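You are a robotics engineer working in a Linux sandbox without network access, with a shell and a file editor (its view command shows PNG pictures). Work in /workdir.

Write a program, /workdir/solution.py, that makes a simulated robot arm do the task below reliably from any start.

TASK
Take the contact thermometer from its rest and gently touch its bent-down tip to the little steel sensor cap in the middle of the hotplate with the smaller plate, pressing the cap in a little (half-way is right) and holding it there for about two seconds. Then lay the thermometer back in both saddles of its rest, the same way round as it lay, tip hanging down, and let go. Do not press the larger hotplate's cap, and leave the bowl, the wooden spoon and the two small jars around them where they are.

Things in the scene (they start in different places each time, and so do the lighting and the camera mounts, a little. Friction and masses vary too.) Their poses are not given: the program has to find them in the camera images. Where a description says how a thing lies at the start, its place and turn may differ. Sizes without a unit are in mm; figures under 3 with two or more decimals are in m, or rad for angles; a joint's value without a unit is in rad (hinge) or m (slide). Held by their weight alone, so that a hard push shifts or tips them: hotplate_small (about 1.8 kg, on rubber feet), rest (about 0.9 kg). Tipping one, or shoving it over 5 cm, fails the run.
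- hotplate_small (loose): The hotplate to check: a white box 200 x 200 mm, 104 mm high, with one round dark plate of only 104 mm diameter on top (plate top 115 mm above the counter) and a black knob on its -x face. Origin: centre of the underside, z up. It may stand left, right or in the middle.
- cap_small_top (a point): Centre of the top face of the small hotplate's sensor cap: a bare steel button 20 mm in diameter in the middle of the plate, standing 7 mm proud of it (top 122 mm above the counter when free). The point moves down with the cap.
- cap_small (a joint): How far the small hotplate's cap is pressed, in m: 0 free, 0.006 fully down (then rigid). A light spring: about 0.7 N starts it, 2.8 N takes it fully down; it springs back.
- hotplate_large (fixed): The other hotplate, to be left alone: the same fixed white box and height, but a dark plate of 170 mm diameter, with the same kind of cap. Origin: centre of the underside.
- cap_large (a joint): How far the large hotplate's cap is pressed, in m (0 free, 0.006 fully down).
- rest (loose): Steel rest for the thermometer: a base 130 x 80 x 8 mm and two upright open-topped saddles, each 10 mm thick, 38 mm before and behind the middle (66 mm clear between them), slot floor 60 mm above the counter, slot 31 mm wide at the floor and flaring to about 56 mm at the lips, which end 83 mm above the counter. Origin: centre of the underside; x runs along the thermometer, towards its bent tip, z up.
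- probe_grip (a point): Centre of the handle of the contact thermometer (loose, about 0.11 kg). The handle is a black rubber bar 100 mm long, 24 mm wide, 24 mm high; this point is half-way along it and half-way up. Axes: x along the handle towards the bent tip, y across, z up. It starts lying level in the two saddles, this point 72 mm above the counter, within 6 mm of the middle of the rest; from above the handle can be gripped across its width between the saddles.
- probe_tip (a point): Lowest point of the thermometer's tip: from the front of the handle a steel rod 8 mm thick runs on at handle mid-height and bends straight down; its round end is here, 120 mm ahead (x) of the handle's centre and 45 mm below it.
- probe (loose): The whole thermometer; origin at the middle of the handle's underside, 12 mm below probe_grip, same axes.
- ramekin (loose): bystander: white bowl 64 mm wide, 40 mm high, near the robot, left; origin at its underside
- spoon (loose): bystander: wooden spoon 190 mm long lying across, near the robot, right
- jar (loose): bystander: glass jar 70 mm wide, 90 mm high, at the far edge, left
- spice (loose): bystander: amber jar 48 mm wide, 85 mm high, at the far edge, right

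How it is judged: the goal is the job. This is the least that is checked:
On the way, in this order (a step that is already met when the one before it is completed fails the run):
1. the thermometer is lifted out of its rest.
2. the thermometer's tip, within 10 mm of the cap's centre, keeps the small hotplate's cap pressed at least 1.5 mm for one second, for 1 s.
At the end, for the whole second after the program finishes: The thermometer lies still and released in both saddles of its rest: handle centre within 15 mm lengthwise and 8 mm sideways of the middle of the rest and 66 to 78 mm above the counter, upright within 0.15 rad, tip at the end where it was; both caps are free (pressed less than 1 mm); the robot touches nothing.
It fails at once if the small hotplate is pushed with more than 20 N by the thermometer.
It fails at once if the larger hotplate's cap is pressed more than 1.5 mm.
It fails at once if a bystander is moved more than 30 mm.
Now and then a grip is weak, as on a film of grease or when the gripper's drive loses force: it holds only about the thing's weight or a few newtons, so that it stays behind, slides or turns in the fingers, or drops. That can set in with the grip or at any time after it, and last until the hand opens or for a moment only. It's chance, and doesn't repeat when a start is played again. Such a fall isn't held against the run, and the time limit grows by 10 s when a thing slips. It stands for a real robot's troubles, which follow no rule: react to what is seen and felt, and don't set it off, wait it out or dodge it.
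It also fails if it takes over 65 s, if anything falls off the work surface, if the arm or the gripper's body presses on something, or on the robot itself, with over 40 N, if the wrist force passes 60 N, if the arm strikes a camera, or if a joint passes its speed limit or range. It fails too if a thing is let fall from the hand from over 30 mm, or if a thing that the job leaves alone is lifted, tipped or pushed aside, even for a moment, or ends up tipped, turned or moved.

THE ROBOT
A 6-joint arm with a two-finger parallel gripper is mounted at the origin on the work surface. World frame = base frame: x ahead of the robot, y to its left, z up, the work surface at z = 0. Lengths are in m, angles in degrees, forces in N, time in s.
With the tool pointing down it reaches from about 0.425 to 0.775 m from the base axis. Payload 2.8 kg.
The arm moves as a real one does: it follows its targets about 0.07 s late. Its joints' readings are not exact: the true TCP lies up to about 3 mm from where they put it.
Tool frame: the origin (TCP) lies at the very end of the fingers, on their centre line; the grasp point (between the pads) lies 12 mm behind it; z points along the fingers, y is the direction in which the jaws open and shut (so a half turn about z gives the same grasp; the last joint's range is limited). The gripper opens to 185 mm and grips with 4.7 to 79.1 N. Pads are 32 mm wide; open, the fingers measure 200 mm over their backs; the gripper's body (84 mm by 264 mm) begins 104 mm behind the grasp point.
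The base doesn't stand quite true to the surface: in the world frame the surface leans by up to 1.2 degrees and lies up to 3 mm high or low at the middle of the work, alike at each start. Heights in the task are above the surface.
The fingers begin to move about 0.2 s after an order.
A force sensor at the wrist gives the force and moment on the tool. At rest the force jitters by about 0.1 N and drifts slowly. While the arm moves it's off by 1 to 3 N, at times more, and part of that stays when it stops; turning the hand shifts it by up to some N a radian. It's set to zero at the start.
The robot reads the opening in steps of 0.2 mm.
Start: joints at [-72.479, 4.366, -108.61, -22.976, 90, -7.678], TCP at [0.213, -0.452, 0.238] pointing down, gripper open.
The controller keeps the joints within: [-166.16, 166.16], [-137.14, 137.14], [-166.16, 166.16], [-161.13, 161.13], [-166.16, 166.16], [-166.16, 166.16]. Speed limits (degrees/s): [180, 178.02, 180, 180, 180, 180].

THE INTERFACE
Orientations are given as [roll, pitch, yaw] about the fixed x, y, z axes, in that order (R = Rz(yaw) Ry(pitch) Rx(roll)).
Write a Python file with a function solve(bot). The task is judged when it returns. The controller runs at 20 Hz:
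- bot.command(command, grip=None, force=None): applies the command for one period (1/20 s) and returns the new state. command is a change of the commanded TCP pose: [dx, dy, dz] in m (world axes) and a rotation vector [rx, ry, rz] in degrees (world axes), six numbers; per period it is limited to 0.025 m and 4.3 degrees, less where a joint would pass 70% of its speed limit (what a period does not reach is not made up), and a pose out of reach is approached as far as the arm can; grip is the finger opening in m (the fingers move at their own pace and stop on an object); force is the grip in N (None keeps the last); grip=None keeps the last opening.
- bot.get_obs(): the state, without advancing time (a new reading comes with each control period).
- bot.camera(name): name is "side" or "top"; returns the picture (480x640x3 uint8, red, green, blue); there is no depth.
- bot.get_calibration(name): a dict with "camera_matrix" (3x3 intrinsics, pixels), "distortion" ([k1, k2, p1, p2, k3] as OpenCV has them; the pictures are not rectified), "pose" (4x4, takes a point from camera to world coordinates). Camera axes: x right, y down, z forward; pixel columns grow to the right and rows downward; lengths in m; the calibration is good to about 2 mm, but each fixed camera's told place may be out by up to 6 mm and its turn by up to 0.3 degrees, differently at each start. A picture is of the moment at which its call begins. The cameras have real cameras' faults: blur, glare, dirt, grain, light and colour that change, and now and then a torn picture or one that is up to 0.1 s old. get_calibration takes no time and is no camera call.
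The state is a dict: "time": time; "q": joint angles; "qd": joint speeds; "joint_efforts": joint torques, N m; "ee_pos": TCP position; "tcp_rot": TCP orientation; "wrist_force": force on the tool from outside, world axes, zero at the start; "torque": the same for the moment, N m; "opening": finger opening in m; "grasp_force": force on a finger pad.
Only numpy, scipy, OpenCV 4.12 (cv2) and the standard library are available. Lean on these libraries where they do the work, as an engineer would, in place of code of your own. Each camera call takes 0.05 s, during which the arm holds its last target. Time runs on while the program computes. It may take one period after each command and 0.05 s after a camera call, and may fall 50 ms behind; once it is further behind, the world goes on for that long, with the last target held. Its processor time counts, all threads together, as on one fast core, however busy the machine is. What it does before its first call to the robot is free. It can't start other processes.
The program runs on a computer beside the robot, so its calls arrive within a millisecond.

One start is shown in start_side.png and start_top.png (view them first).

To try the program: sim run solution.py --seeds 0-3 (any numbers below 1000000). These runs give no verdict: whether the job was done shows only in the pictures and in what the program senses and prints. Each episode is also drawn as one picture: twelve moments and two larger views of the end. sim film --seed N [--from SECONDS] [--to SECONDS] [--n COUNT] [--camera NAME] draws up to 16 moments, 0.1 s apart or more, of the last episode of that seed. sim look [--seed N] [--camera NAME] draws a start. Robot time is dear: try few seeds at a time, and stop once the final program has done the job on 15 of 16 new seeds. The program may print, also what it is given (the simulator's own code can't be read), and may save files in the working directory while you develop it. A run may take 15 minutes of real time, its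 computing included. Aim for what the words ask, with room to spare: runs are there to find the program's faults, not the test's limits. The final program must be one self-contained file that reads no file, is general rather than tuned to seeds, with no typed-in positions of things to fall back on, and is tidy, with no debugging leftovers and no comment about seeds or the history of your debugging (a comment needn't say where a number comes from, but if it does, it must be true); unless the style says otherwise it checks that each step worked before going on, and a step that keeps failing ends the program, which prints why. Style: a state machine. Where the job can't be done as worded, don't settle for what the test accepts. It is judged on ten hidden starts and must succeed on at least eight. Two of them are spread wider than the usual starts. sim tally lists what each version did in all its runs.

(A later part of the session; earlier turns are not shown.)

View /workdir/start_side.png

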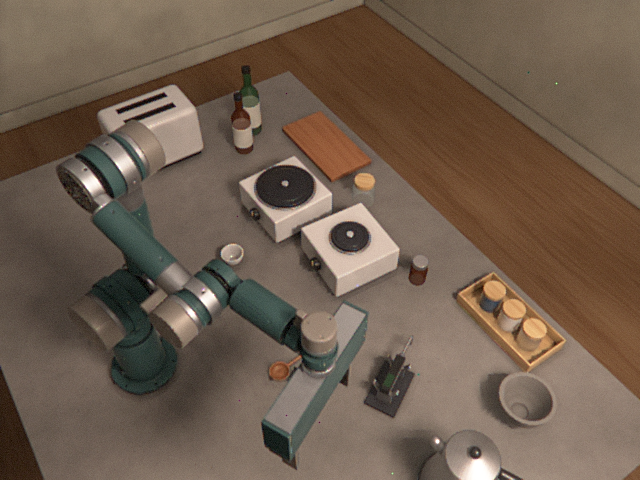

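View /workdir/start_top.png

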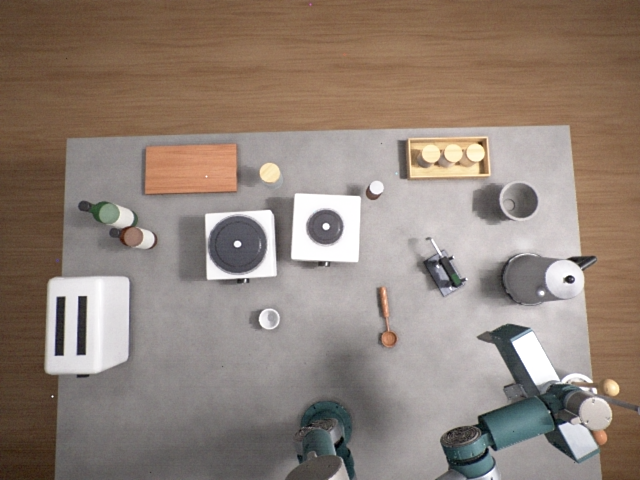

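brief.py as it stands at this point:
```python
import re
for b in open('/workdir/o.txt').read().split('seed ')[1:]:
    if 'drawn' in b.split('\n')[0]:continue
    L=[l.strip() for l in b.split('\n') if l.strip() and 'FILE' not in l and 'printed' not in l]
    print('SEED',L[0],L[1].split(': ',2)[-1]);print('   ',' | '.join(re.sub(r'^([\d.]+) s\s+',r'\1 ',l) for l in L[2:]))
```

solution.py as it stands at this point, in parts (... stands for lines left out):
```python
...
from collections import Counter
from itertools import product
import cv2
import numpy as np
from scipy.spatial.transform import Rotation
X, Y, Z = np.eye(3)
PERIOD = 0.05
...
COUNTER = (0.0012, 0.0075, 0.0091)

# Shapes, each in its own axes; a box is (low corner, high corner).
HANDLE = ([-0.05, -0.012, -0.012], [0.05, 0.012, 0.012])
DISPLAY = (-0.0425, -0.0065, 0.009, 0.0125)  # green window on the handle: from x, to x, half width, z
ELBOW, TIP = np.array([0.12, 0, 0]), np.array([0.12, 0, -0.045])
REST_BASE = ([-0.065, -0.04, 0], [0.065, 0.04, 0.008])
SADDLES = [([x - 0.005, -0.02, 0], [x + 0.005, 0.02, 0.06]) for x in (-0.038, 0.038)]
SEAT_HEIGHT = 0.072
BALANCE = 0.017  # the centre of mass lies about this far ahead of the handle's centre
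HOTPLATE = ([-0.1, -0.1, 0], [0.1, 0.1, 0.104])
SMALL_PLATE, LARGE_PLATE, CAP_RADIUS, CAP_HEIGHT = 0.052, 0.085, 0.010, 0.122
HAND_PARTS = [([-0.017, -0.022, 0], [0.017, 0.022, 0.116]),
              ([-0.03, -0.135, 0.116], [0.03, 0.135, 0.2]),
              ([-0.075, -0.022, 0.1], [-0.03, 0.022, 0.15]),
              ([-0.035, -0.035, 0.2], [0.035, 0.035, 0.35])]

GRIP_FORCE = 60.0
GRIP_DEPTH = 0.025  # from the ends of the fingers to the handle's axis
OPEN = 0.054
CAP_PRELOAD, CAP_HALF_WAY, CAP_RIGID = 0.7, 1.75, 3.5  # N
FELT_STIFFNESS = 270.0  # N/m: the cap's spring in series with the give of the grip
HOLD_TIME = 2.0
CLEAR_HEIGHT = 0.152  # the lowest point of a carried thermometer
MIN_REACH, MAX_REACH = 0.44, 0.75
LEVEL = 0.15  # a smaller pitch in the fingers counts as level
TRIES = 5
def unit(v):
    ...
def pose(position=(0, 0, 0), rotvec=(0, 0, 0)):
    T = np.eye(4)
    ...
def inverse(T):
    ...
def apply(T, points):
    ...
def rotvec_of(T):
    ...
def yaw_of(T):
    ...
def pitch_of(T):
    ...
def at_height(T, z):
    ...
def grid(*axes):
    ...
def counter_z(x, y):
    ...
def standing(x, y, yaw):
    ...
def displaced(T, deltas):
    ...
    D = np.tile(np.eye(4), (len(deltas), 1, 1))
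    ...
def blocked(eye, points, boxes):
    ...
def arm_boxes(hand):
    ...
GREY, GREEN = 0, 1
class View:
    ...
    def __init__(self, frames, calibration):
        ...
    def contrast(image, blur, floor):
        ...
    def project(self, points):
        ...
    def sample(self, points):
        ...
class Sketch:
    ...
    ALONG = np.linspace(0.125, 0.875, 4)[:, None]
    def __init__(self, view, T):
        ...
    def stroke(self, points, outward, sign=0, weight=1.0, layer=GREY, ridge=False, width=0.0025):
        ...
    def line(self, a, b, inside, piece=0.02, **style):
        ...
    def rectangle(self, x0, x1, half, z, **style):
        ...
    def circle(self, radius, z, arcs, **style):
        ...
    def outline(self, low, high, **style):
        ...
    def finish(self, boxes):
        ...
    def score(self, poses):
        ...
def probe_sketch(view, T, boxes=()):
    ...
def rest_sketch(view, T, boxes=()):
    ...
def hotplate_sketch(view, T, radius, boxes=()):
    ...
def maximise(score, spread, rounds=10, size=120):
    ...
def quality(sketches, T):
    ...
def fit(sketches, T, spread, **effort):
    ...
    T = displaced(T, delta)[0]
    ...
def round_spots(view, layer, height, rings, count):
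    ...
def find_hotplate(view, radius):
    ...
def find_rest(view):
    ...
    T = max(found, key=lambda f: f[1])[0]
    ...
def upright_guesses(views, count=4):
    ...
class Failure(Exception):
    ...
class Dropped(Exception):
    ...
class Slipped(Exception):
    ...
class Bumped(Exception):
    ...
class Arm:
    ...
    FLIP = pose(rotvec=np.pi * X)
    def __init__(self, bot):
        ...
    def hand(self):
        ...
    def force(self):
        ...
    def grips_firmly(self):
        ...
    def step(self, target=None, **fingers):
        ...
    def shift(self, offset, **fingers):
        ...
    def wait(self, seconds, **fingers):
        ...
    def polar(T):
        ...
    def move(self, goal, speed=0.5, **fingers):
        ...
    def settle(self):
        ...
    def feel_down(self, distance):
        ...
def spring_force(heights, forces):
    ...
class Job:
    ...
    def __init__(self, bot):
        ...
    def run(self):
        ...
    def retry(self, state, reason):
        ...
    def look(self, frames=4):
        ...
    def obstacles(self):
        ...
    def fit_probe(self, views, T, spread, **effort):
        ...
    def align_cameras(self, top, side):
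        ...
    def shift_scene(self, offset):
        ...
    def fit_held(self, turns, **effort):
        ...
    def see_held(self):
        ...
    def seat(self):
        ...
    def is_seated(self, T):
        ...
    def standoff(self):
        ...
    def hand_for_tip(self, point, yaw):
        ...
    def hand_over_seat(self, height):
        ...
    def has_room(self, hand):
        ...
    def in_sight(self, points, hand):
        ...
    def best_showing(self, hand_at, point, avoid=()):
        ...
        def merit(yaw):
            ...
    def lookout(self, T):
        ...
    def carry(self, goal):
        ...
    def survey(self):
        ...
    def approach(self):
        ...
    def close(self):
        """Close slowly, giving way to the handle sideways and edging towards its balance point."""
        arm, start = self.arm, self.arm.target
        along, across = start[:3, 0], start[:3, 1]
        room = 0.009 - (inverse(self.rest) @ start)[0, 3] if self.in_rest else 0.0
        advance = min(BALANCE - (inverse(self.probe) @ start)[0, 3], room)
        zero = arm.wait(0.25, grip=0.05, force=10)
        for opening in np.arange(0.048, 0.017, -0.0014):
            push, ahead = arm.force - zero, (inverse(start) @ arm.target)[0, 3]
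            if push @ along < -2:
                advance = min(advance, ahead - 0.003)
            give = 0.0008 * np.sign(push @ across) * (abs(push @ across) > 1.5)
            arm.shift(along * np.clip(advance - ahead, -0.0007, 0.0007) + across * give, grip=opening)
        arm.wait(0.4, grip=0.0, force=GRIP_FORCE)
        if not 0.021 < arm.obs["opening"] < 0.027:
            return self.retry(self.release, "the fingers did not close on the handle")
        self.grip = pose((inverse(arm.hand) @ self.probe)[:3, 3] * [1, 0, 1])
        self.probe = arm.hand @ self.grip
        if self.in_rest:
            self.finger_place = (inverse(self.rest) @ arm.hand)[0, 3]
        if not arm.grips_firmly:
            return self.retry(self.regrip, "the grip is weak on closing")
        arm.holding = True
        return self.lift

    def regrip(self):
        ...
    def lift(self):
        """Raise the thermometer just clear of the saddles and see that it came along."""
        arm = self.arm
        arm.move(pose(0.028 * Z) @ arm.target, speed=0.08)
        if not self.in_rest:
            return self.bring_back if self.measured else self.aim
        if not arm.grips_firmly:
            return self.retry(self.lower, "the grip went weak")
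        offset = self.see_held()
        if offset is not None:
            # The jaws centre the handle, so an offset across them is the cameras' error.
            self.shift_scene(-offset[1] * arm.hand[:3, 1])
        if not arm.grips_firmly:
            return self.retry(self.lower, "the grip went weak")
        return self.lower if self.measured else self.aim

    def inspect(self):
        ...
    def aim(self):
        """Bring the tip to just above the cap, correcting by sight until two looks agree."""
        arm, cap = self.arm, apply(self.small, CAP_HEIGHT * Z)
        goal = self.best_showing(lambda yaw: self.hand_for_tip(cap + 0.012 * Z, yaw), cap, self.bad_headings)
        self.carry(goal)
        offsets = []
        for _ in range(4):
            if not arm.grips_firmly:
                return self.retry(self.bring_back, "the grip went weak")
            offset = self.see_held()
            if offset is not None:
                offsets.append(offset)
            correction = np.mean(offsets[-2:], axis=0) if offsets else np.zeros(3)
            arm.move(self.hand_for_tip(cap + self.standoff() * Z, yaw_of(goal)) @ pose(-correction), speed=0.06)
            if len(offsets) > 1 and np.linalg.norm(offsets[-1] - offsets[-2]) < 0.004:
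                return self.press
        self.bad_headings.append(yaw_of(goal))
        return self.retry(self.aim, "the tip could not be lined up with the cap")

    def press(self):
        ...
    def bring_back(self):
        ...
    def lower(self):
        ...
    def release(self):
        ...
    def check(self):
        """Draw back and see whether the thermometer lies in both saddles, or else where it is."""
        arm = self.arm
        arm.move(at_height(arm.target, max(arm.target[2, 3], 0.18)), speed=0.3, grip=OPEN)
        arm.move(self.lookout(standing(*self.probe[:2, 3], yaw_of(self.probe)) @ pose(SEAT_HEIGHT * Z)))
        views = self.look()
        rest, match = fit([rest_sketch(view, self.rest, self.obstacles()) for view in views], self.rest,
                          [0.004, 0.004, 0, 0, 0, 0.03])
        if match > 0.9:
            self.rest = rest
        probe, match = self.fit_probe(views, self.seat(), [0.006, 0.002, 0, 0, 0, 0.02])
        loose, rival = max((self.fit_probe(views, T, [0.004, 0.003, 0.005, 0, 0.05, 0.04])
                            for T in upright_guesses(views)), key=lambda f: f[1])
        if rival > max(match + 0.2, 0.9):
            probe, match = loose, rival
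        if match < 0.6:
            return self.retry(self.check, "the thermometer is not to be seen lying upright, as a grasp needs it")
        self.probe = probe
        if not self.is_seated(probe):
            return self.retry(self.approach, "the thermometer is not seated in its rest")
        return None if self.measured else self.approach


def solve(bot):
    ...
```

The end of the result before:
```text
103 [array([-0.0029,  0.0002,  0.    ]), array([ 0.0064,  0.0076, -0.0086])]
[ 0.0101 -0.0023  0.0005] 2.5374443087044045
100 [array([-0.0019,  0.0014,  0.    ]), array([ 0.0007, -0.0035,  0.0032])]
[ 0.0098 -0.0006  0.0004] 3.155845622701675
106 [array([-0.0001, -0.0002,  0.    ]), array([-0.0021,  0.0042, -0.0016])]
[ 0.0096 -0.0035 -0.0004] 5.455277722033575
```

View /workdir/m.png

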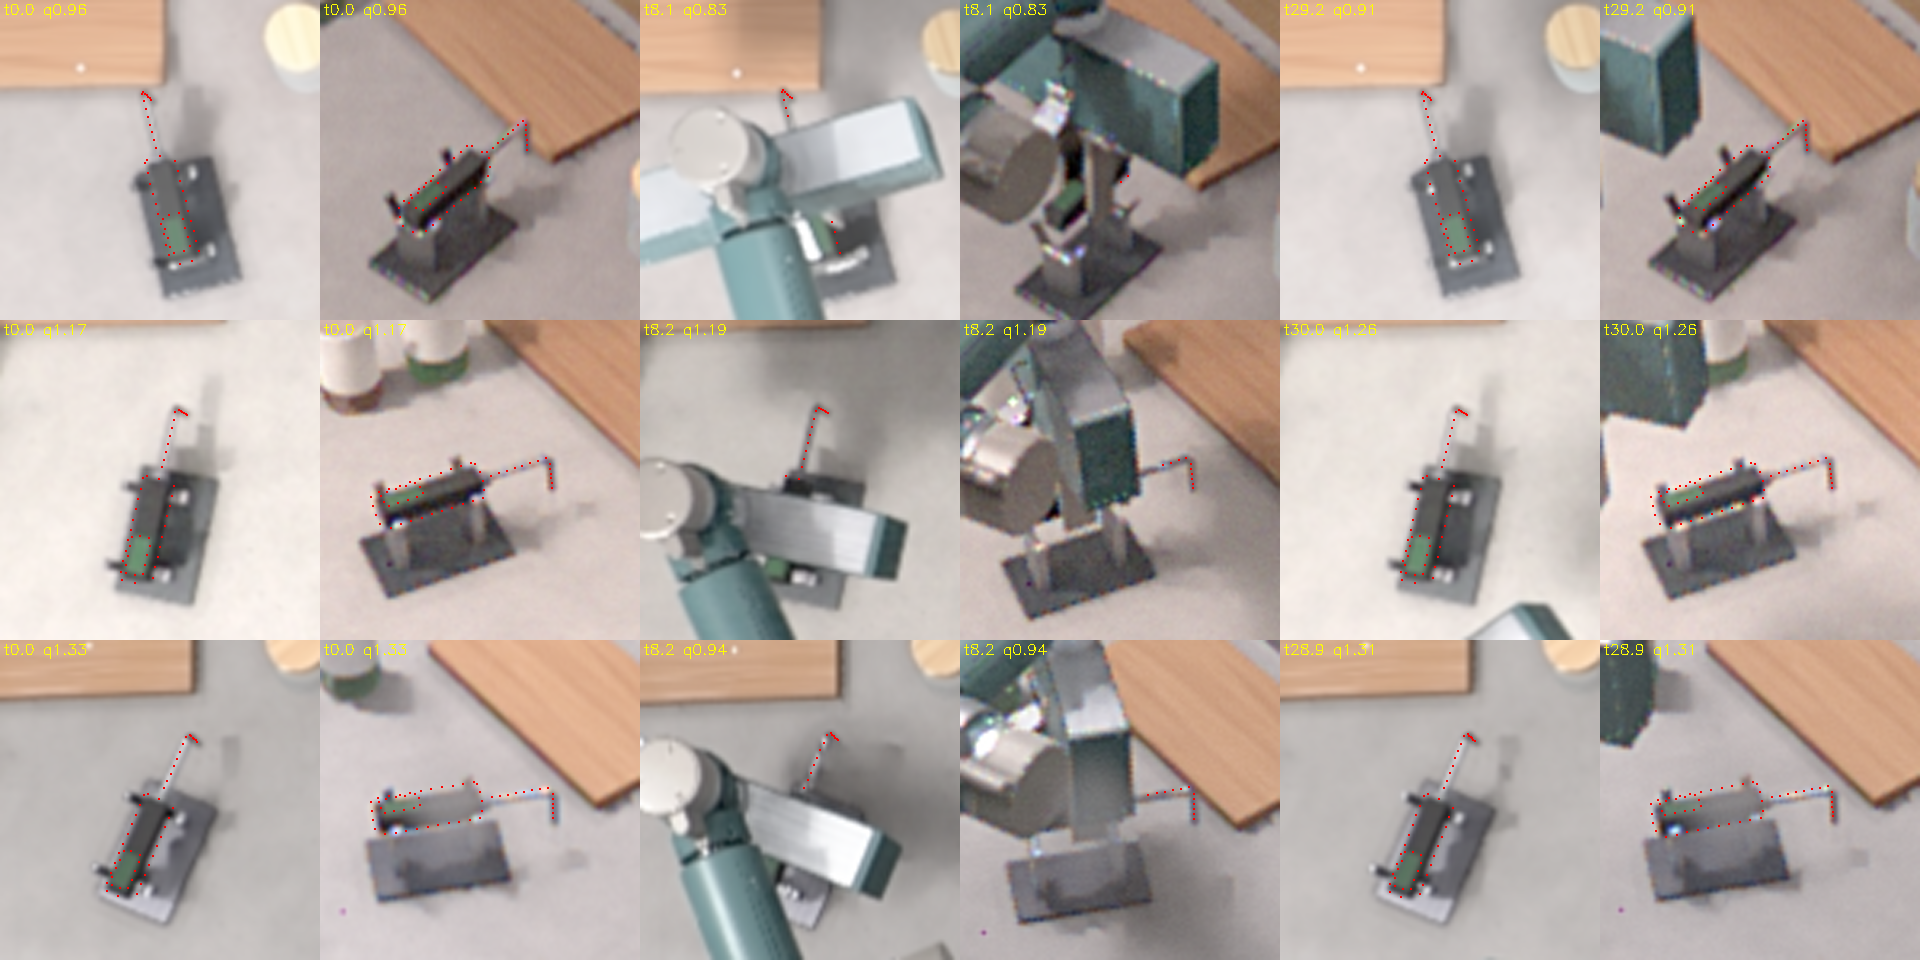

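```bash
cd /workdir; python3 - <<'E'
s=open('solution.py').read()
def rep(a,b):
    global s
    assert a in s,a
    s=s.replace(a,b,1)
rep("OPEN = 0.054","OPEN = 0.062")
rep("grip=0.05, force=10","grip=OPEN - 0.006, force=10")
rep("np.arange(0.048, 0.017, -0.0014)","np.arange(OPEN - 0.008, 0.017, -0.0014)")
rep('''        if offset is not None:
            # The jaws centre the handle, so an offset across them is the cameras' error.
            self.shift_scene(-offset[1] * arm.hand[:3, 1])
''','''        # The jaws centre the handle, so an offset seen across them is the cameras' error.
        # The handle came out of the slot, so it is within the slot's play of the rest's middle.
        supposed = (inverse(self.rest) @ arm.hand)[1, 3]
        actual = np.clip(supposed + (0 if offset is None else offset[1]), -SLOT_PLAY, SLOT_PLAY)
        self.shift_scene((supposed - actual) * self.rest[:3, 1])
''')
rep("SEAT_HEIGHT = 0.072\n","SEAT_HEIGHT, SLOT_PLAY = 0.072, 0.0035\n")
rep('''        return None if self.measured''','''        along, across = (inverse(self.seat()) @ probe)[:2, 3] * 1000
        print(f"         seated {along:+.0f} mm along and {across:+.0f} mm across from the middle of the rest")
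        return None if self.measured''')
rep('''        arm.holding = True
''','''        arm.holding, self.false_alarm = True, 0.0
''')
open('solution.py','w').write(s)
E
awk 'length>120' solution.py; wc -l solution.py; sed -n 1,45p solution.py; sed -n 290,440p solution.py; cp solution.py v1.py; sim run solution.py --seeds 200-207 > o.txt; python3 brief.py; grep drawn o.txt
```

```text
856 solution.py
"""Touch the thermometer's tip to the small hotplate's sensor cap, then lay it back in its rest.

Poses are 4x4 matrices in the world frame; lengths are in m and angles in rad. The "hand" frame has
its origin at the TCP, z up the fingers and y along the jaws, so that it matches the thermometer's
axes when that is held.
"""
from collections import Counter
from itertools import product

import cv2
import numpy as np
from scipy.spatial.transform import Rotation

X, Y, Z = np.eye(3)
PERIOD = 0.05

# The counter in the base frame, measured by touch: height at (0.6, 0), slope along x, slope along y.
COUNTER = (0.0012, 0.0075, 0.0091)

# Shapes, each in its own axes; a box is (low corner, high corner).
HANDLE = ([-0.05, -0.012, -0.012], [0.05, 0.012, 0.012])
DISPLAY = (-0.0425, -0.0065, 0.009, 0.0125)  # green window on the handle: from x, to x, half width, z
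ELBOW, TIP = np.array([0.12, 0, 0]), np.array([0.12, 0, -0.045])
REST_BASE = ([-0.065, -0.04, 0], [0.065, 0.04, 0.008])
SADDLES = [([x - 0.005, -0.02, 0], [x + 0.005, 0.02, 0.06]) for x in (-0.038, 0.038)]
SEAT_HEIGHT, SLOT_PLAY = 0.072, 0.0035
BALANCE = 0.017  # the centre of mass lies about this far ahead of the handle's centre
HOTPLATE = ([-0.1, -0.1, 0], [0.1, 0.1, 0.104])
SMALL_PLATE, LARGE_PLATE, CAP_RADIUS, CAP_HEIGHT = 0.052, 0.085, 0.010, 0.122
HAND_PARTS = [([-0.017, -0.022, 0], [0.017, 0.022, 0.116]),
              ([-0.03, -0.135, 0.116], [0.03, 0.135, 0.2]),
              ([-0.075, -0.022, 0.1], [-0.03, 0.022, 0.15]),
              ([-0.035, -0.035, 0.2], [0.035, 0.035, 0.35])]

GRIP_FORCE = 60.0
GRIP_DEPTH = 0.025  # from the ends of the fingers to the handle's axis
OPEN = 0.062
CAP_PRELOAD, CAP_HALF_WAY, CAP_RIGID = 0.7, 1.75, 3.5  # N
FELT_STIFFNESS = 270.0  # N/m: the cap's spring in series with the give of the grip
HOLD_TIME = 2.0
CLEAR_HEIGHT = 0.152  # the lowest point of a carried thermometer
MIN_REACH, MAX_REACH = 0.44, 0.75
LEVEL = 0.15  # a smaller pitch in the fingers counts as level
TRIES = 5

    """The pose near T that suits the sketches best, and its quality."""
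    delta = maximise(lambda d: sum(s.score(displaced(T, d)) for s in sketches), spread, **effort)
    T = displaced(T, delta)[0]
    return T, quality(sketches, T)


def round_spots(view, layer, height, rings, count):
    """The places, at a height above the counter, that best match rings (radius, width, weight)."""
    cell = 0.003
    x, y = np.meshgrid(np.arange(0.25, 0.95, cell), np.arange(-0.7, 0.7, cell), indexing="ij")
    points = np.dstack([x, y, counter_z(x, y) + height])
    r = np.hypot(*np.mgrid[-35:36, -35:36]) * cell
    kernel = np.zeros_like(r)
    for radius, width, weight in rings:
        small, middle, large = (np.clip((radius + k * width - r) / cell + 0.5, 0, 1) for k in (-1, 0, 1))
        kernel += weight * ((large - middle) / np.sum(large - middle) - (middle - small) / np.sum(middle - small))
    response = cv2.filter2D(view.sample(points)[..., layer], -1, kernel)
    peak = response == cv2.dilate(response, np.ones((15, 15)))
    return points[peak][np.argsort(-response[peak])[:count]]


def find_hotplate(view, radius):
    turns = np.outer(np.linspace(-np.pi / 4, np.pi / 4, 31), [0, 0, 0, 0, 0, 1])
    found = []
    for x, y, _ in round_spots(view, GREY, 0.113, [(radius, 0.007, 1), (CAP_RADIUS, 0.007, -0.5)], 3):
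        poses = displaced(standing(x, y, 0), turns)
        T = poses[hotplate_sketch(view, standing(x, y, 0), radius).score(poses).argmax()]
        found.append(fit([hotplate_sketch(view, T, radius)], T, [0.002, 0.002, 0, 0, 0, 0.03], rounds=6, size=64))
    return max(found, key=lambda f: f[1])


def find_rest(view):
    """Look round each green spot for a rest with the thermometer in it."""
    seat, back = pose(SEAT_HEIGHT * Z), (DISPLAY[0] + DISPLAY[1]) / 2
    nudges = np.array([[dx, dy, 0, 0, 0, turn] for dx in (-0.005, 0, 0.005) for dy in (-0.003, 0, 0.003)
                       for turn in (-0.09, -0.03, 0.03, 0.09)])
    found = []
    for x, y, _ in round_spots(view, GREEN, 0.084, [(0.013, 0.012, -1)], 6):
        for yaw in np.linspace(-np.pi, np.pi, 24, endpoint=False):
            T = standing(x - back * np.cos(yaw), y - back * np.sin(yaw), yaw)
            poses = displaced(T, nudges)
            values = rest_sketch(view, T).score(poses) + probe_sketch(view, T @ seat).score(poses @ seat)
            found.append((poses[values.argmax()], values.max()))
    T = max(found, key=lambda f: f[1])[0]
    return fit([rest_sketch(view, T)], T, [0.003, 0.003, 0, 0, 0, 0.04])


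def upright_guesses(views, count=4):
    """The likeliest poses of a thermometer lying display up: on the counter, on the rest or on a hotplate."""
    back = (DISPLAY[0] + DISPLAY[1]) / 2
    turns = np.outer(np.linspace(-np.pi, np.pi, 72, endpoint=False), [0, 0, 0, 0, 0, 1])
    found = []
    for height, pitch in ((0.018, -0.19), (SEAT_HEIGHT, 0), (0.122, -0.19)):
        lying = pose(height * Z, pitch * Y) @ pose(-back * X)
        for x, y, _ in round_spots(views[0], GREEN, height + 0.012, [(0.013, 0.012, -1)], 5):
            for poses in np.split(displaced(standing(x, y, 0), turns) @ lying, 6):
                values = sum(probe_sketch(view, poses[6]).score(poses) for view in views)
                found.append((poses[values.argmax()], values.max()))
    return [T for T, _ in sorted(found, key=lambda f: -f[1])[:count]]


# ---------------------------------------------------------------- robot

class Failure(Exception):
    """The job cannot go on."""


class Dropped(Exception):
    """The thermometer is no longer between the fingers."""


class Slipped(Exception):
    """The thermometer seems to have slid or turned between the fingers."""


class Bumped(Exception):
    """A move that should have been free met something."""


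class Arm:
    """Hand poses in, controller steps out; watches the wrist force and the grip on the way."""

    FLIP = pose(rotvec=np.pi * X)

    def __init__(self, bot):
        self.bot = bot
        self.obs = bot.get_obs()
        self.target = self.hand
        self.holding = False
        self.faltered = False  # the present grip has been weak at some time

    @property
    def hand(self):
        rotvec = Rotation.from_euler("xyz", self.obs["tcp_rot"], degrees=True).as_rotvec()
        return pose(self.obs["ee_pos"], rotvec) @ self.FLIP

    @property
    def force(self):
        return np.array(self.obs["wrist_force"])

    @property
    def grips_firmly(self):
        return self.obs["grasp_force"] > 0.9 * GRIP_FORCE

    def step(self, target=None, **fingers):
        """One control period towards the target."""
        target = self.target if target is None else target
        turn = np.degrees(rotvec_of(target @ inverse(self.target)))
        self.obs = self.bot.command([*(target[:3, 3] - self.target[:3, 3]), *turn], **fingers)
        self.target = target
        self.faltered = self.holding and (self.faltered or not self.grips_firmly)
        if self.holding and self.obs["opening"] < 0.015:
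            self.holding = False
            raise Dropped

    def shift(self, offset, **fingers):
        self.step(pose(offset) @ self.target, **fingers)

    def wait(self, seconds, **fingers):
        """Stand still; returns the mean wrist force."""
        forces = []
        for _ in range(round(seconds / PERIOD)):
            self.step(**fingers)
            forces.append(self.force)
        return np.mean(forces, axis=0)

    @staticmethod
    def polar(T):
        """Radius, bearing, height, heading relative to the bearing, and the tilt's rotation vector."""
        x, y, z = T[:3, 3]
        axis = np.cross(Z, T[:3, 2])
        tilt = axis / np.sinc(np.arccos(min(T[2, 2], 1.0)) / np.pi)
        bearing = np.arctan2(y, x)
        heading = yaw_of(pose(rotvec=-bearing * Z) @ pose(rotvec=-tilt) @ T)
        return np.array([np.hypot(x, y), bearing, z, heading, *tilt])

    def move(self, goal, speed=0.5, **fingers):
        """A smooth move on an arc round the base. Backs off and raises Bumped if it meets something."""
        a, b = self.polar(self.target), self.polar(goal)
        change = b - a
        length = max(np.linalg.norm(change[:3] * [1, max(a[0], b[0]), 1]),
                     0.35 * np.linalg.norm([change[1] + change[3], *change[4:]]), 0.35 * abs(change[3]))
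        acceleration = 0.7 if self.faltered else 1.3
        duration = max(np.pi / 2 * length / speed, np.pi * np.sqrt(length / 2 / acceleration), 0.2)
        zero, trail = self.force, [self.target]
        for t in np.linspace(0, np.pi, int(duration / PERIOD) + 2)[1:]:
            radius, bearing, z, heading, *tilt = a + change * (1 - np.cos(t)) / 2
            position = radius * np.cos(bearing), radius * np.sin(bearing), z
            trail.append(pose(position, tilt) @ pose(rotvec=(bearing + heading) * Z))
            self.step(trail[-1], **fingers)
            if np.linalg.norm(self.force) > np.linalg.norm(zero) + 12:
SEED 200: ran (29.51 s, 2.06 s of it while the program computed) 3.68, 'joint_speed': 0.37}
    0.0 survey | 0.5 approach | 5.7 close | 7.7 lift | 8.8 aim | 12.9 press | held the cap with 1.66 to 1.81 N | 19.6 bring_back | 22.1 lower | 25.1 release | 25.5 check | seated +2 mm along and -4 mm across from the middle of the rest | done: the cap was pressed and the thermometer is back in its rest
SEED 201: ran (29.07 s, 1.97 s of it while the program computed) 9.31, 'joint_speed': 0.36}
    0.0 survey | 0.5 approach | 4.5 close | 6.5 lift | 7.6 aim | 12.0 press | held the cap with 1.56 to 1.65 N | 18.7 bring_back | 21.6 lower | 24.6 release | 25.1 check | seated +2 mm along and -0 mm across from the middle of the rest | done: the cap was pressed and the thermometer is back in its rest
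SEED 202: ran (31.97 s, 1.97 s of it while the program computed) 8.1, 'joint_speed': 0.45}
    0.0 survey | 0.5 approach | 4.4 close | the grip is weak on closing | 6.4 regrip | 7.3 close | 9.3 lift | 10.4 aim | 14.9 press | held the cap with 1.62 to 1.72 N | 21.6 bring_back | 24.6 lower | 27.7 release | 28.2 check | seated -3 mm along and -2 mm across from the middle of the rest | done: the cap was pressed and the thermometer is back in its rest
SEED 203: ran (31.95 s, 2.0 s of it while the program computed) 8.47, 'joint_speed': 0.3}
    0.0 survey | 0.5 approach | 4.9 close | the grip is weak on closing | 6.9 regrip | 7.6 close | 9.6 lift | 10.7 aim | 15.0 press | held the cap with 1.69 to 1.75 N | 21.8 bring_back | 24.6 lower | 27.6 release | 28.1 check | seated -5 mm along and +0 mm across from the middle of the rest | done: the cap was pressed and the thermometer is back in its rest
SEED 204: ran (37.58 s, 3.42 s of it while the program computed) 8.37, 'joint_speed': 0.38}
    0.0 survey | 0.5 approach | 5.3 close | 7.3 lift | 8.4 aim | the thermometer seems to have slipped in the fingers | 11.0 inspect | 12.8 aim | the tip could not be lined up with the cap | 18.6 aim | 21.7 press | held the cap with 1.70 to 1.78 N | 27.7 bring_back | 30.6 lower | 33.3 release | 33.7 check | seated -1 mm along and -1 mm across from the middle of the rest | done: the cap was pressed and the thermometer is back in its rest
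SEED 205: ran (28.8 s, 2.1 s of it while the program computed) 10.53, 'joint_speed': 0.39}
    0.0 survey | 0.5 approach | 4.3 close | 6.3 lift | 7.4 aim | 11.8 press | held the cap with 1.55 to 1.66 N | 18.5 bring_back | 21.2 lower | 24.3 release | 24.7 check | seated +1 mm along and -0 mm across from the middle of the rest | done: the cap was pressed and the thermometer is back in its rest
SEED 206: ran (31.36 s, 2.06 s of it while the program computed) 6.7, 'joint_speed': 0.45}
    0.0 survey | 0.5 approach | 4.2 close | 6.2 lift | 7.3 aim | 12.9 press | held the cap with 1.59 to 1.71 N | 19.6 bring_back | 23.6 lower | 26.7 release | 27.1 check | seated -6 mm along and -2 mm across from the middle of the rest | done: the cap was pressed and the thermometer is back in its rest
SEED 207: ran (27.96 s, 2.01 s of it while the program computed) 11.36, 'joint_speed': 0.41}
    0.0 survey | 0.5 approach | 4.0 close | 6.0 lift | 7.1 aim | 11.3 press | held the cap with 1.80 to 1.87 N | 18.0 bring_back | 20.6 lower | 23.6 release | 24.1 check | seated +0 mm along and -0 mm across from the middle of the rest | done: the cap was pressed and the thermometer is back in its rest
seed 200 drawn, picture: /workdir/pics/film_74_200.png
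seed 201 drawn, picture: /workdir/pics/film_74_201.png
seed 202 drawn, picture: /workdir/pics/film_74_202.png
seed 203 drawn, picture: /workdir/pics/film_74_203.png
seed 204 drawn, picture: /workdir/pics/film_74_204.png
seed 205 drawn, picture: /workdir/pics/film_74_205.png
seed 206 drawn, picture: /workdir/pics/film_74_206.png
seed 207 drawn, picture: /workdir/pics/film_74_207.png
```

```bash
cd /workdir; sim run solution.py --seeds 208-215 > o.txt; python3 brief.py; grep drawn o.txt | head -2; sim film --seed 204 --from 10.5 --to 26 --n 4 --camera side | awk '{print $2}' | xargs -I{} cp {} a.png; sim film --seed 204 --from 10.5 --to 26 --n 4 --camera top | awk '{print $2}' | xargs -I{} cp {} b.png; python3 -c "
import cv2,numpy as np
a,b=cv2.imread('a.png'),cv2.imread('b.png');print(a.shape);cv2.imwrite('m.png',np.vstack([a,b]))"
```

View /workdir/m.png

```text
SEED 208: ran (28.82 s, 2.17 s of it while the program computed) 11.19, 'joint_speed': 0.33}
    0.0 survey | 0.5 approach | 4.5 close | 6.5 lift | 7.6 aim | 11.7 press | held the cap with 1.96 to 2.06 N | 18.6 bring_back | 21.2 lower | 24.3 release | 24.8 check | seated -6 mm along and -1 mm across from the middle of the rest | done: the cap was pressed and the thermometer is back in its rest
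SEED 209: ran (28.83 s, 2.18 s of it while the program computed) 9.87, 'joint_speed': 0.3}
    0.0 survey | 0.5 approach | 4.5 close | 6.5 lift | 7.6 aim | 11.9 press | held the cap with 1.53 to 1.62 N | 18.6 bring_back | 21.3 lower | 24.4 release | 24.8 check | seated -2 mm along and +1 mm across from the middle of the rest | done: the cap was pressed and the thermometer is back in its rest
SEED 210: ran (30.27 s, 2.17 s of it while the program computed) 8.93, 'joint_speed': 0.43}
    0.0 survey | 0.5 approach | 4.3 close | 6.3 lift | 7.4 aim | 12.5 press | held the cap with 1.71 to 1.80 N | 19.2 bring_back | 22.8 lower | 25.8 release | 26.3 check | seated +3 mm along and -0 mm across from the middle of the rest | done: the cap was pressed and the thermometer is back in its rest
SEED 211: ran (34.66 s, 2.16 s of it while the program computed) 7.78, 'joint_speed': 0.32}
    0.0 survey | 0.5 approach | 3.7 close | the grip is weak on closing | 5.7 regrip | 6.4 close | 8.4 lift | 9.5 aim | 15.8 press | held the cap with 1.74 to 1.83 N | 22.5 bring_back | 27.3 lower | 30.3 release | 30.8 check | seated -3 mm along and -3 mm across from the middle of the rest | done: the cap was pressed and the thermometer is back in its rest
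SEED 212: ran (28.75 s, 2.05 s of it while the program computed) 8.22, 'joint_speed': 0.44}
    0.0 survey | 0.5 approach | 3.8 close | 5.8 lift | 6.9 aim | 11.6 press | held the cap with 1.58 to 1.67 N | 18.3 bring_back | 21.4 lower | 24.4 release | 24.9 check | seated +0 mm along and -2 mm across from the middle of the rest | done: the cap was pressed and the thermometer is back in its rest
SEED 213: ran (34.81 s, 1.91 s of it while the program computed) 8.36, 'joint_speed': 0.32}
    0.0 survey | 0.5 approach | 5.9 close | the grip is weak on closing | 7.9 regrip | 8.6 close | 10.6 lift | 11.7 aim | 17.0 press | held the cap with 1.53 to 1.59 N | 23.7 bring_back | 27.4 lower | 30.5 release | 30.9 check | seated -2 mm along and -0 mm across from the middle of the rest | done: the cap was pressed and the thermometer is back in its rest
SEED 214: ran (27.83 s, 2.03 s of it while the program computed) 10.46, 'joint_speed': 0.37}
    0.0 survey | 0.5 approach | 4.1 close | 6.1 lift | 7.2 aim | 11.2 press | held the cap with 1.70 to 1.79 N | 17.9 bring_back | 20.3 lower | 23.4 release | 23.8 check | seated -1 mm along and +0 mm across from the middle of the rest | done: the cap was pressed and the thermometer is back in its rest
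SEED 215: ran (30.07 s, 2.12 s of it while the program computed) 7.01, 'joint_speed': 0.38}
    0.0 survey | 0.5 approach | 5.8 close | 7.8 lift | 8.9 aim | 13.1 press | held the cap with 1.61 to 1.73 N | 19.9 bring_back | 22.6 lower | 25.6 release | 26.0 check | seated -0 mm along and -3 mm across from the middle of the rest | done: the cap was pressed and the thermometer is back in its rest
seed 208 drawn, picture: /workdir/pics/film_82_208.png
seed 209 drawn, picture: /workdir/pics/film_82_209.png
(900, 1200, 3)
```

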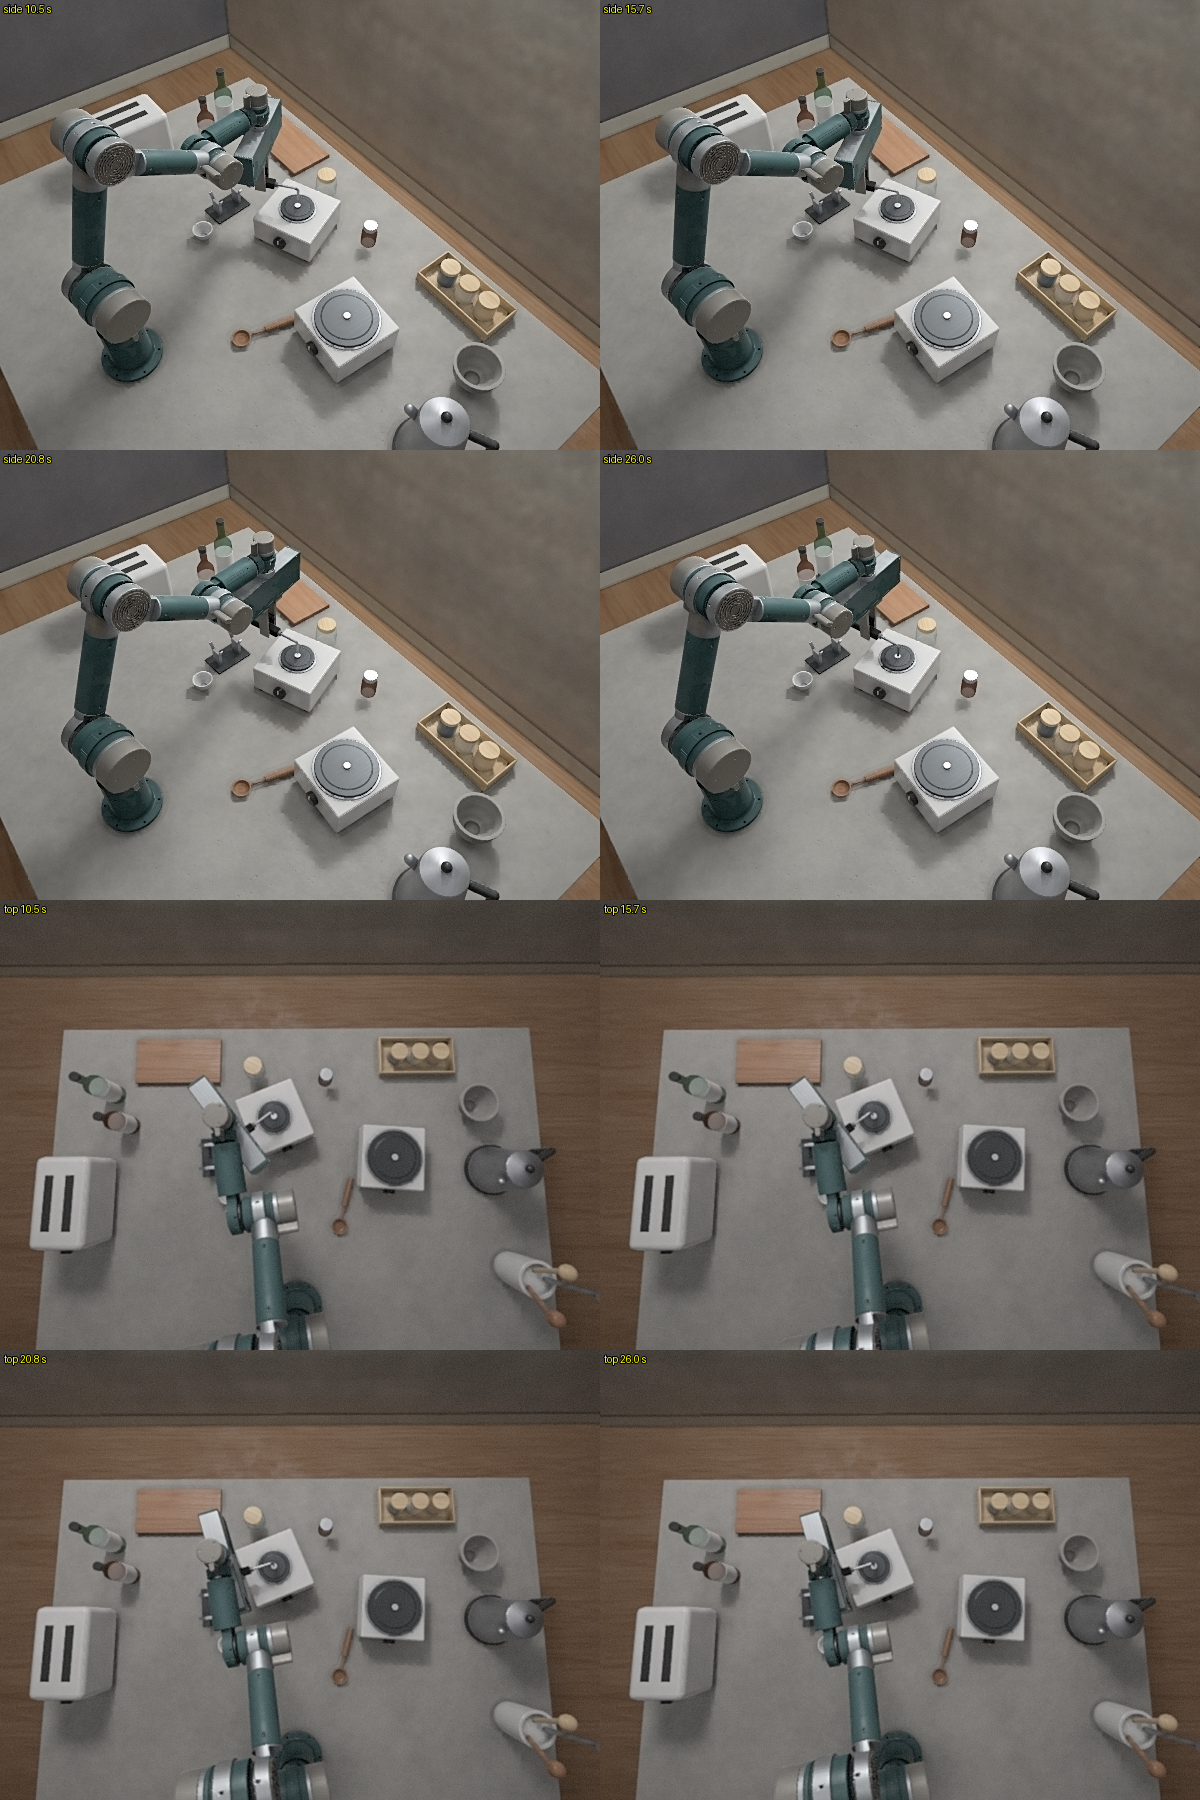

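```bash
cd /workdir; cmp solution.py v1.py && echo unchanged; python3 - <<'E'
import cv2,glob,numpy as np
L=[]
for s in range(200,216):
    im=cv2.imread(sorted(glob.glob(f'pics/film_*_{s}.png'))[-1]);h=im.shape[0]-450
    c=cv2.resize(im[h+110:h+340,130:480],(480,315),interpolation=2);cv2.putText(c,str(s),(4,16),0,.6,(0,0,255),2);L.append(c)
cv2.imwrite('m.png',np.vstack([np.hstack(L[i:i+4]) for i in range(0,16,4)]))
import pickle
from solution import *
d=pickle.load(open('data/c7.pkl','rb'))
class B:
    o=dict(d['obs'])
    def get_obs(s):return s.o
    def get_calibration(s,n):return d[n+'_cal']
    def camera(s,n):return d[n][0]
    def command(s,c,**k):
        assert np.linalg.norm(c[:3])<=.0251 and np.linalg.norm(c[3:])<4.3,c
        s.o=dict(s.o,ee_pos=s.o['ee_pos']+c[:3],tcp_rot=(Rotation.from_rotvec(c[3:],degrees=True)*Rotation.from_euler('xyz',s.o['tcp_rot'],degrees=True)).as_euler('xyz',degrees=True));return s.o
j=Job(B());print(j.survey().__name__)
j.probe=standing(.58,-.07,.3)@pose(.021*Z,-.19*Y);print(j.approach().__name__,j.in_rest,j.arm.hand[:3,3])
j.grip=pose((-.01,0,.025),.45*Y);j.carry(j.hand_over_seat(0));print(pitch_of(j.arm.hand@j.grip),j.lower().__name__)
j.probe=j.small@pose((0,.115,.021),-.19*Y)
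try:j.approach()
except Failure as e:print('refused:',e)
E
sim tally | tail -15; grep -n "print(" solution.py
```

View /workdir/m.png

```text
unchanged
approach
close False [ 0.59877077 -0.0642518   0.00910522]
-0.00533186206839335 release
refused: the hand cannot get at the thermometer where it fell
versions 1-1: 2 runs
version 2, cap.py: 22 runs, on seeds 2-23; peak wrist force 0 N, highest fall 0 mm, largest shift of a thing to be left alone 0 mm
version 3, e1.py: 1 runs, on seeds 3; peak wrist force 24 N, highest fall 0 mm, largest shift of a thing to be left alone 0 mm
version 4, dev.py: 2 runs, on seeds 1-2; peak wrist force 10 N, highest fall 0 mm, largest shift of a thing to be left alone 0 mm
version 5, dev.py: 8 runs, on seeds 3-10; peak wrist force 32 N, highest fall 0 mm, largest shift of a thing to be left alone 0 mm
version 6, dev.py: 8 runs, on seeds 5-6,11-16; peak wrist force 9 N, highest fall 0 mm, largest shift of a thing to be left alone 0 mm
version 7, dev.py: 4 runs, on seeds 11-14; peak wrist force 9 N, highest fall 0 mm, largest shift of a thing to be left alone 0 mm
version 8, dev.py: 6 runs, on seeds 17-22; peak wrist force 6 N, highest fall 101 mm, largest shift of a thing to be left alone 6 mm
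version 9, dev.py: 1 runs, on seeds 18; peak wrist force 8 N, highest fall 0 mm, largest shift of a thing to be left alone 0 mm
version 10, dev.py: 2 runs, on seeds 7,18; peak wrist force 5 N, highest fall 49 mm, largest shift of a thing to be left alone 1 mm
version 11, dev.py: 2 runs, on seeds 4,8; peak wrist force 17 N, highest fall 0 mm, largest shift of a thing to be left alone 0 mm
version 12, dev.py: 8 runs, on seeds 100-107; peak wrist force 12 N, highest fall 0 mm, largest shift of a thing to be left alone 0 mm
version 13, solution.py as it stands: 16 runs, on seeds 200-215; peak wrist force 11 N, highest fall 0 mm, largest shift of a thing to be left alone 0 mm
502:            print(f"{self.arm.obs['time']:5.1f} s  {state.__name__}")
518:        print(f"         {reason}")
784:                print(f"         held the cap with {loads.min():.2f} to {loads.max():.2f} N")
846:        print(f"         seated {along:+.0f} mm along and {across:+.0f} mm across from the middle of the rest")
854:        print("done: the cap was pressed and the thermometer is back in its rest")
856:        print(f"giving up: {failure}")
```

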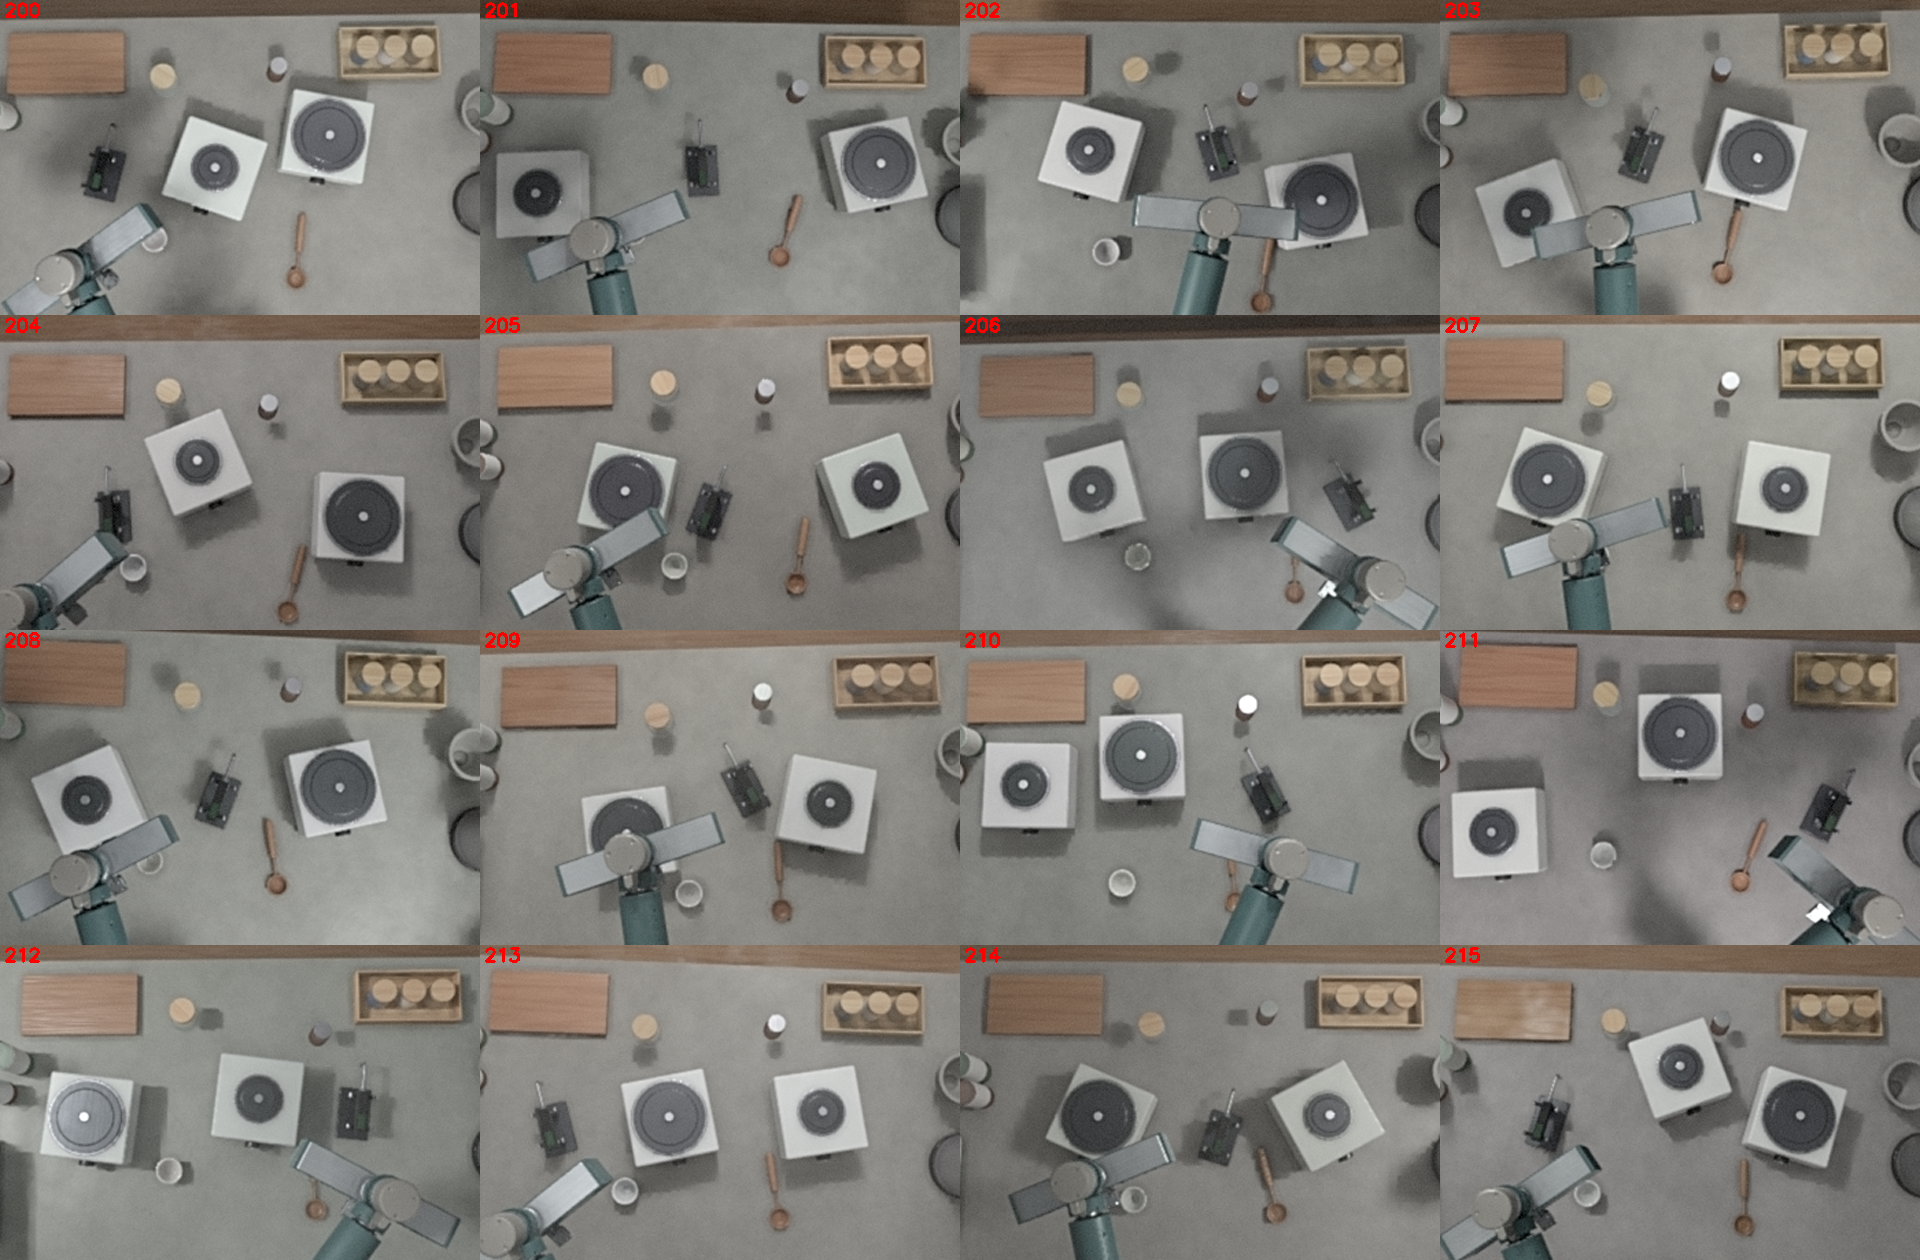

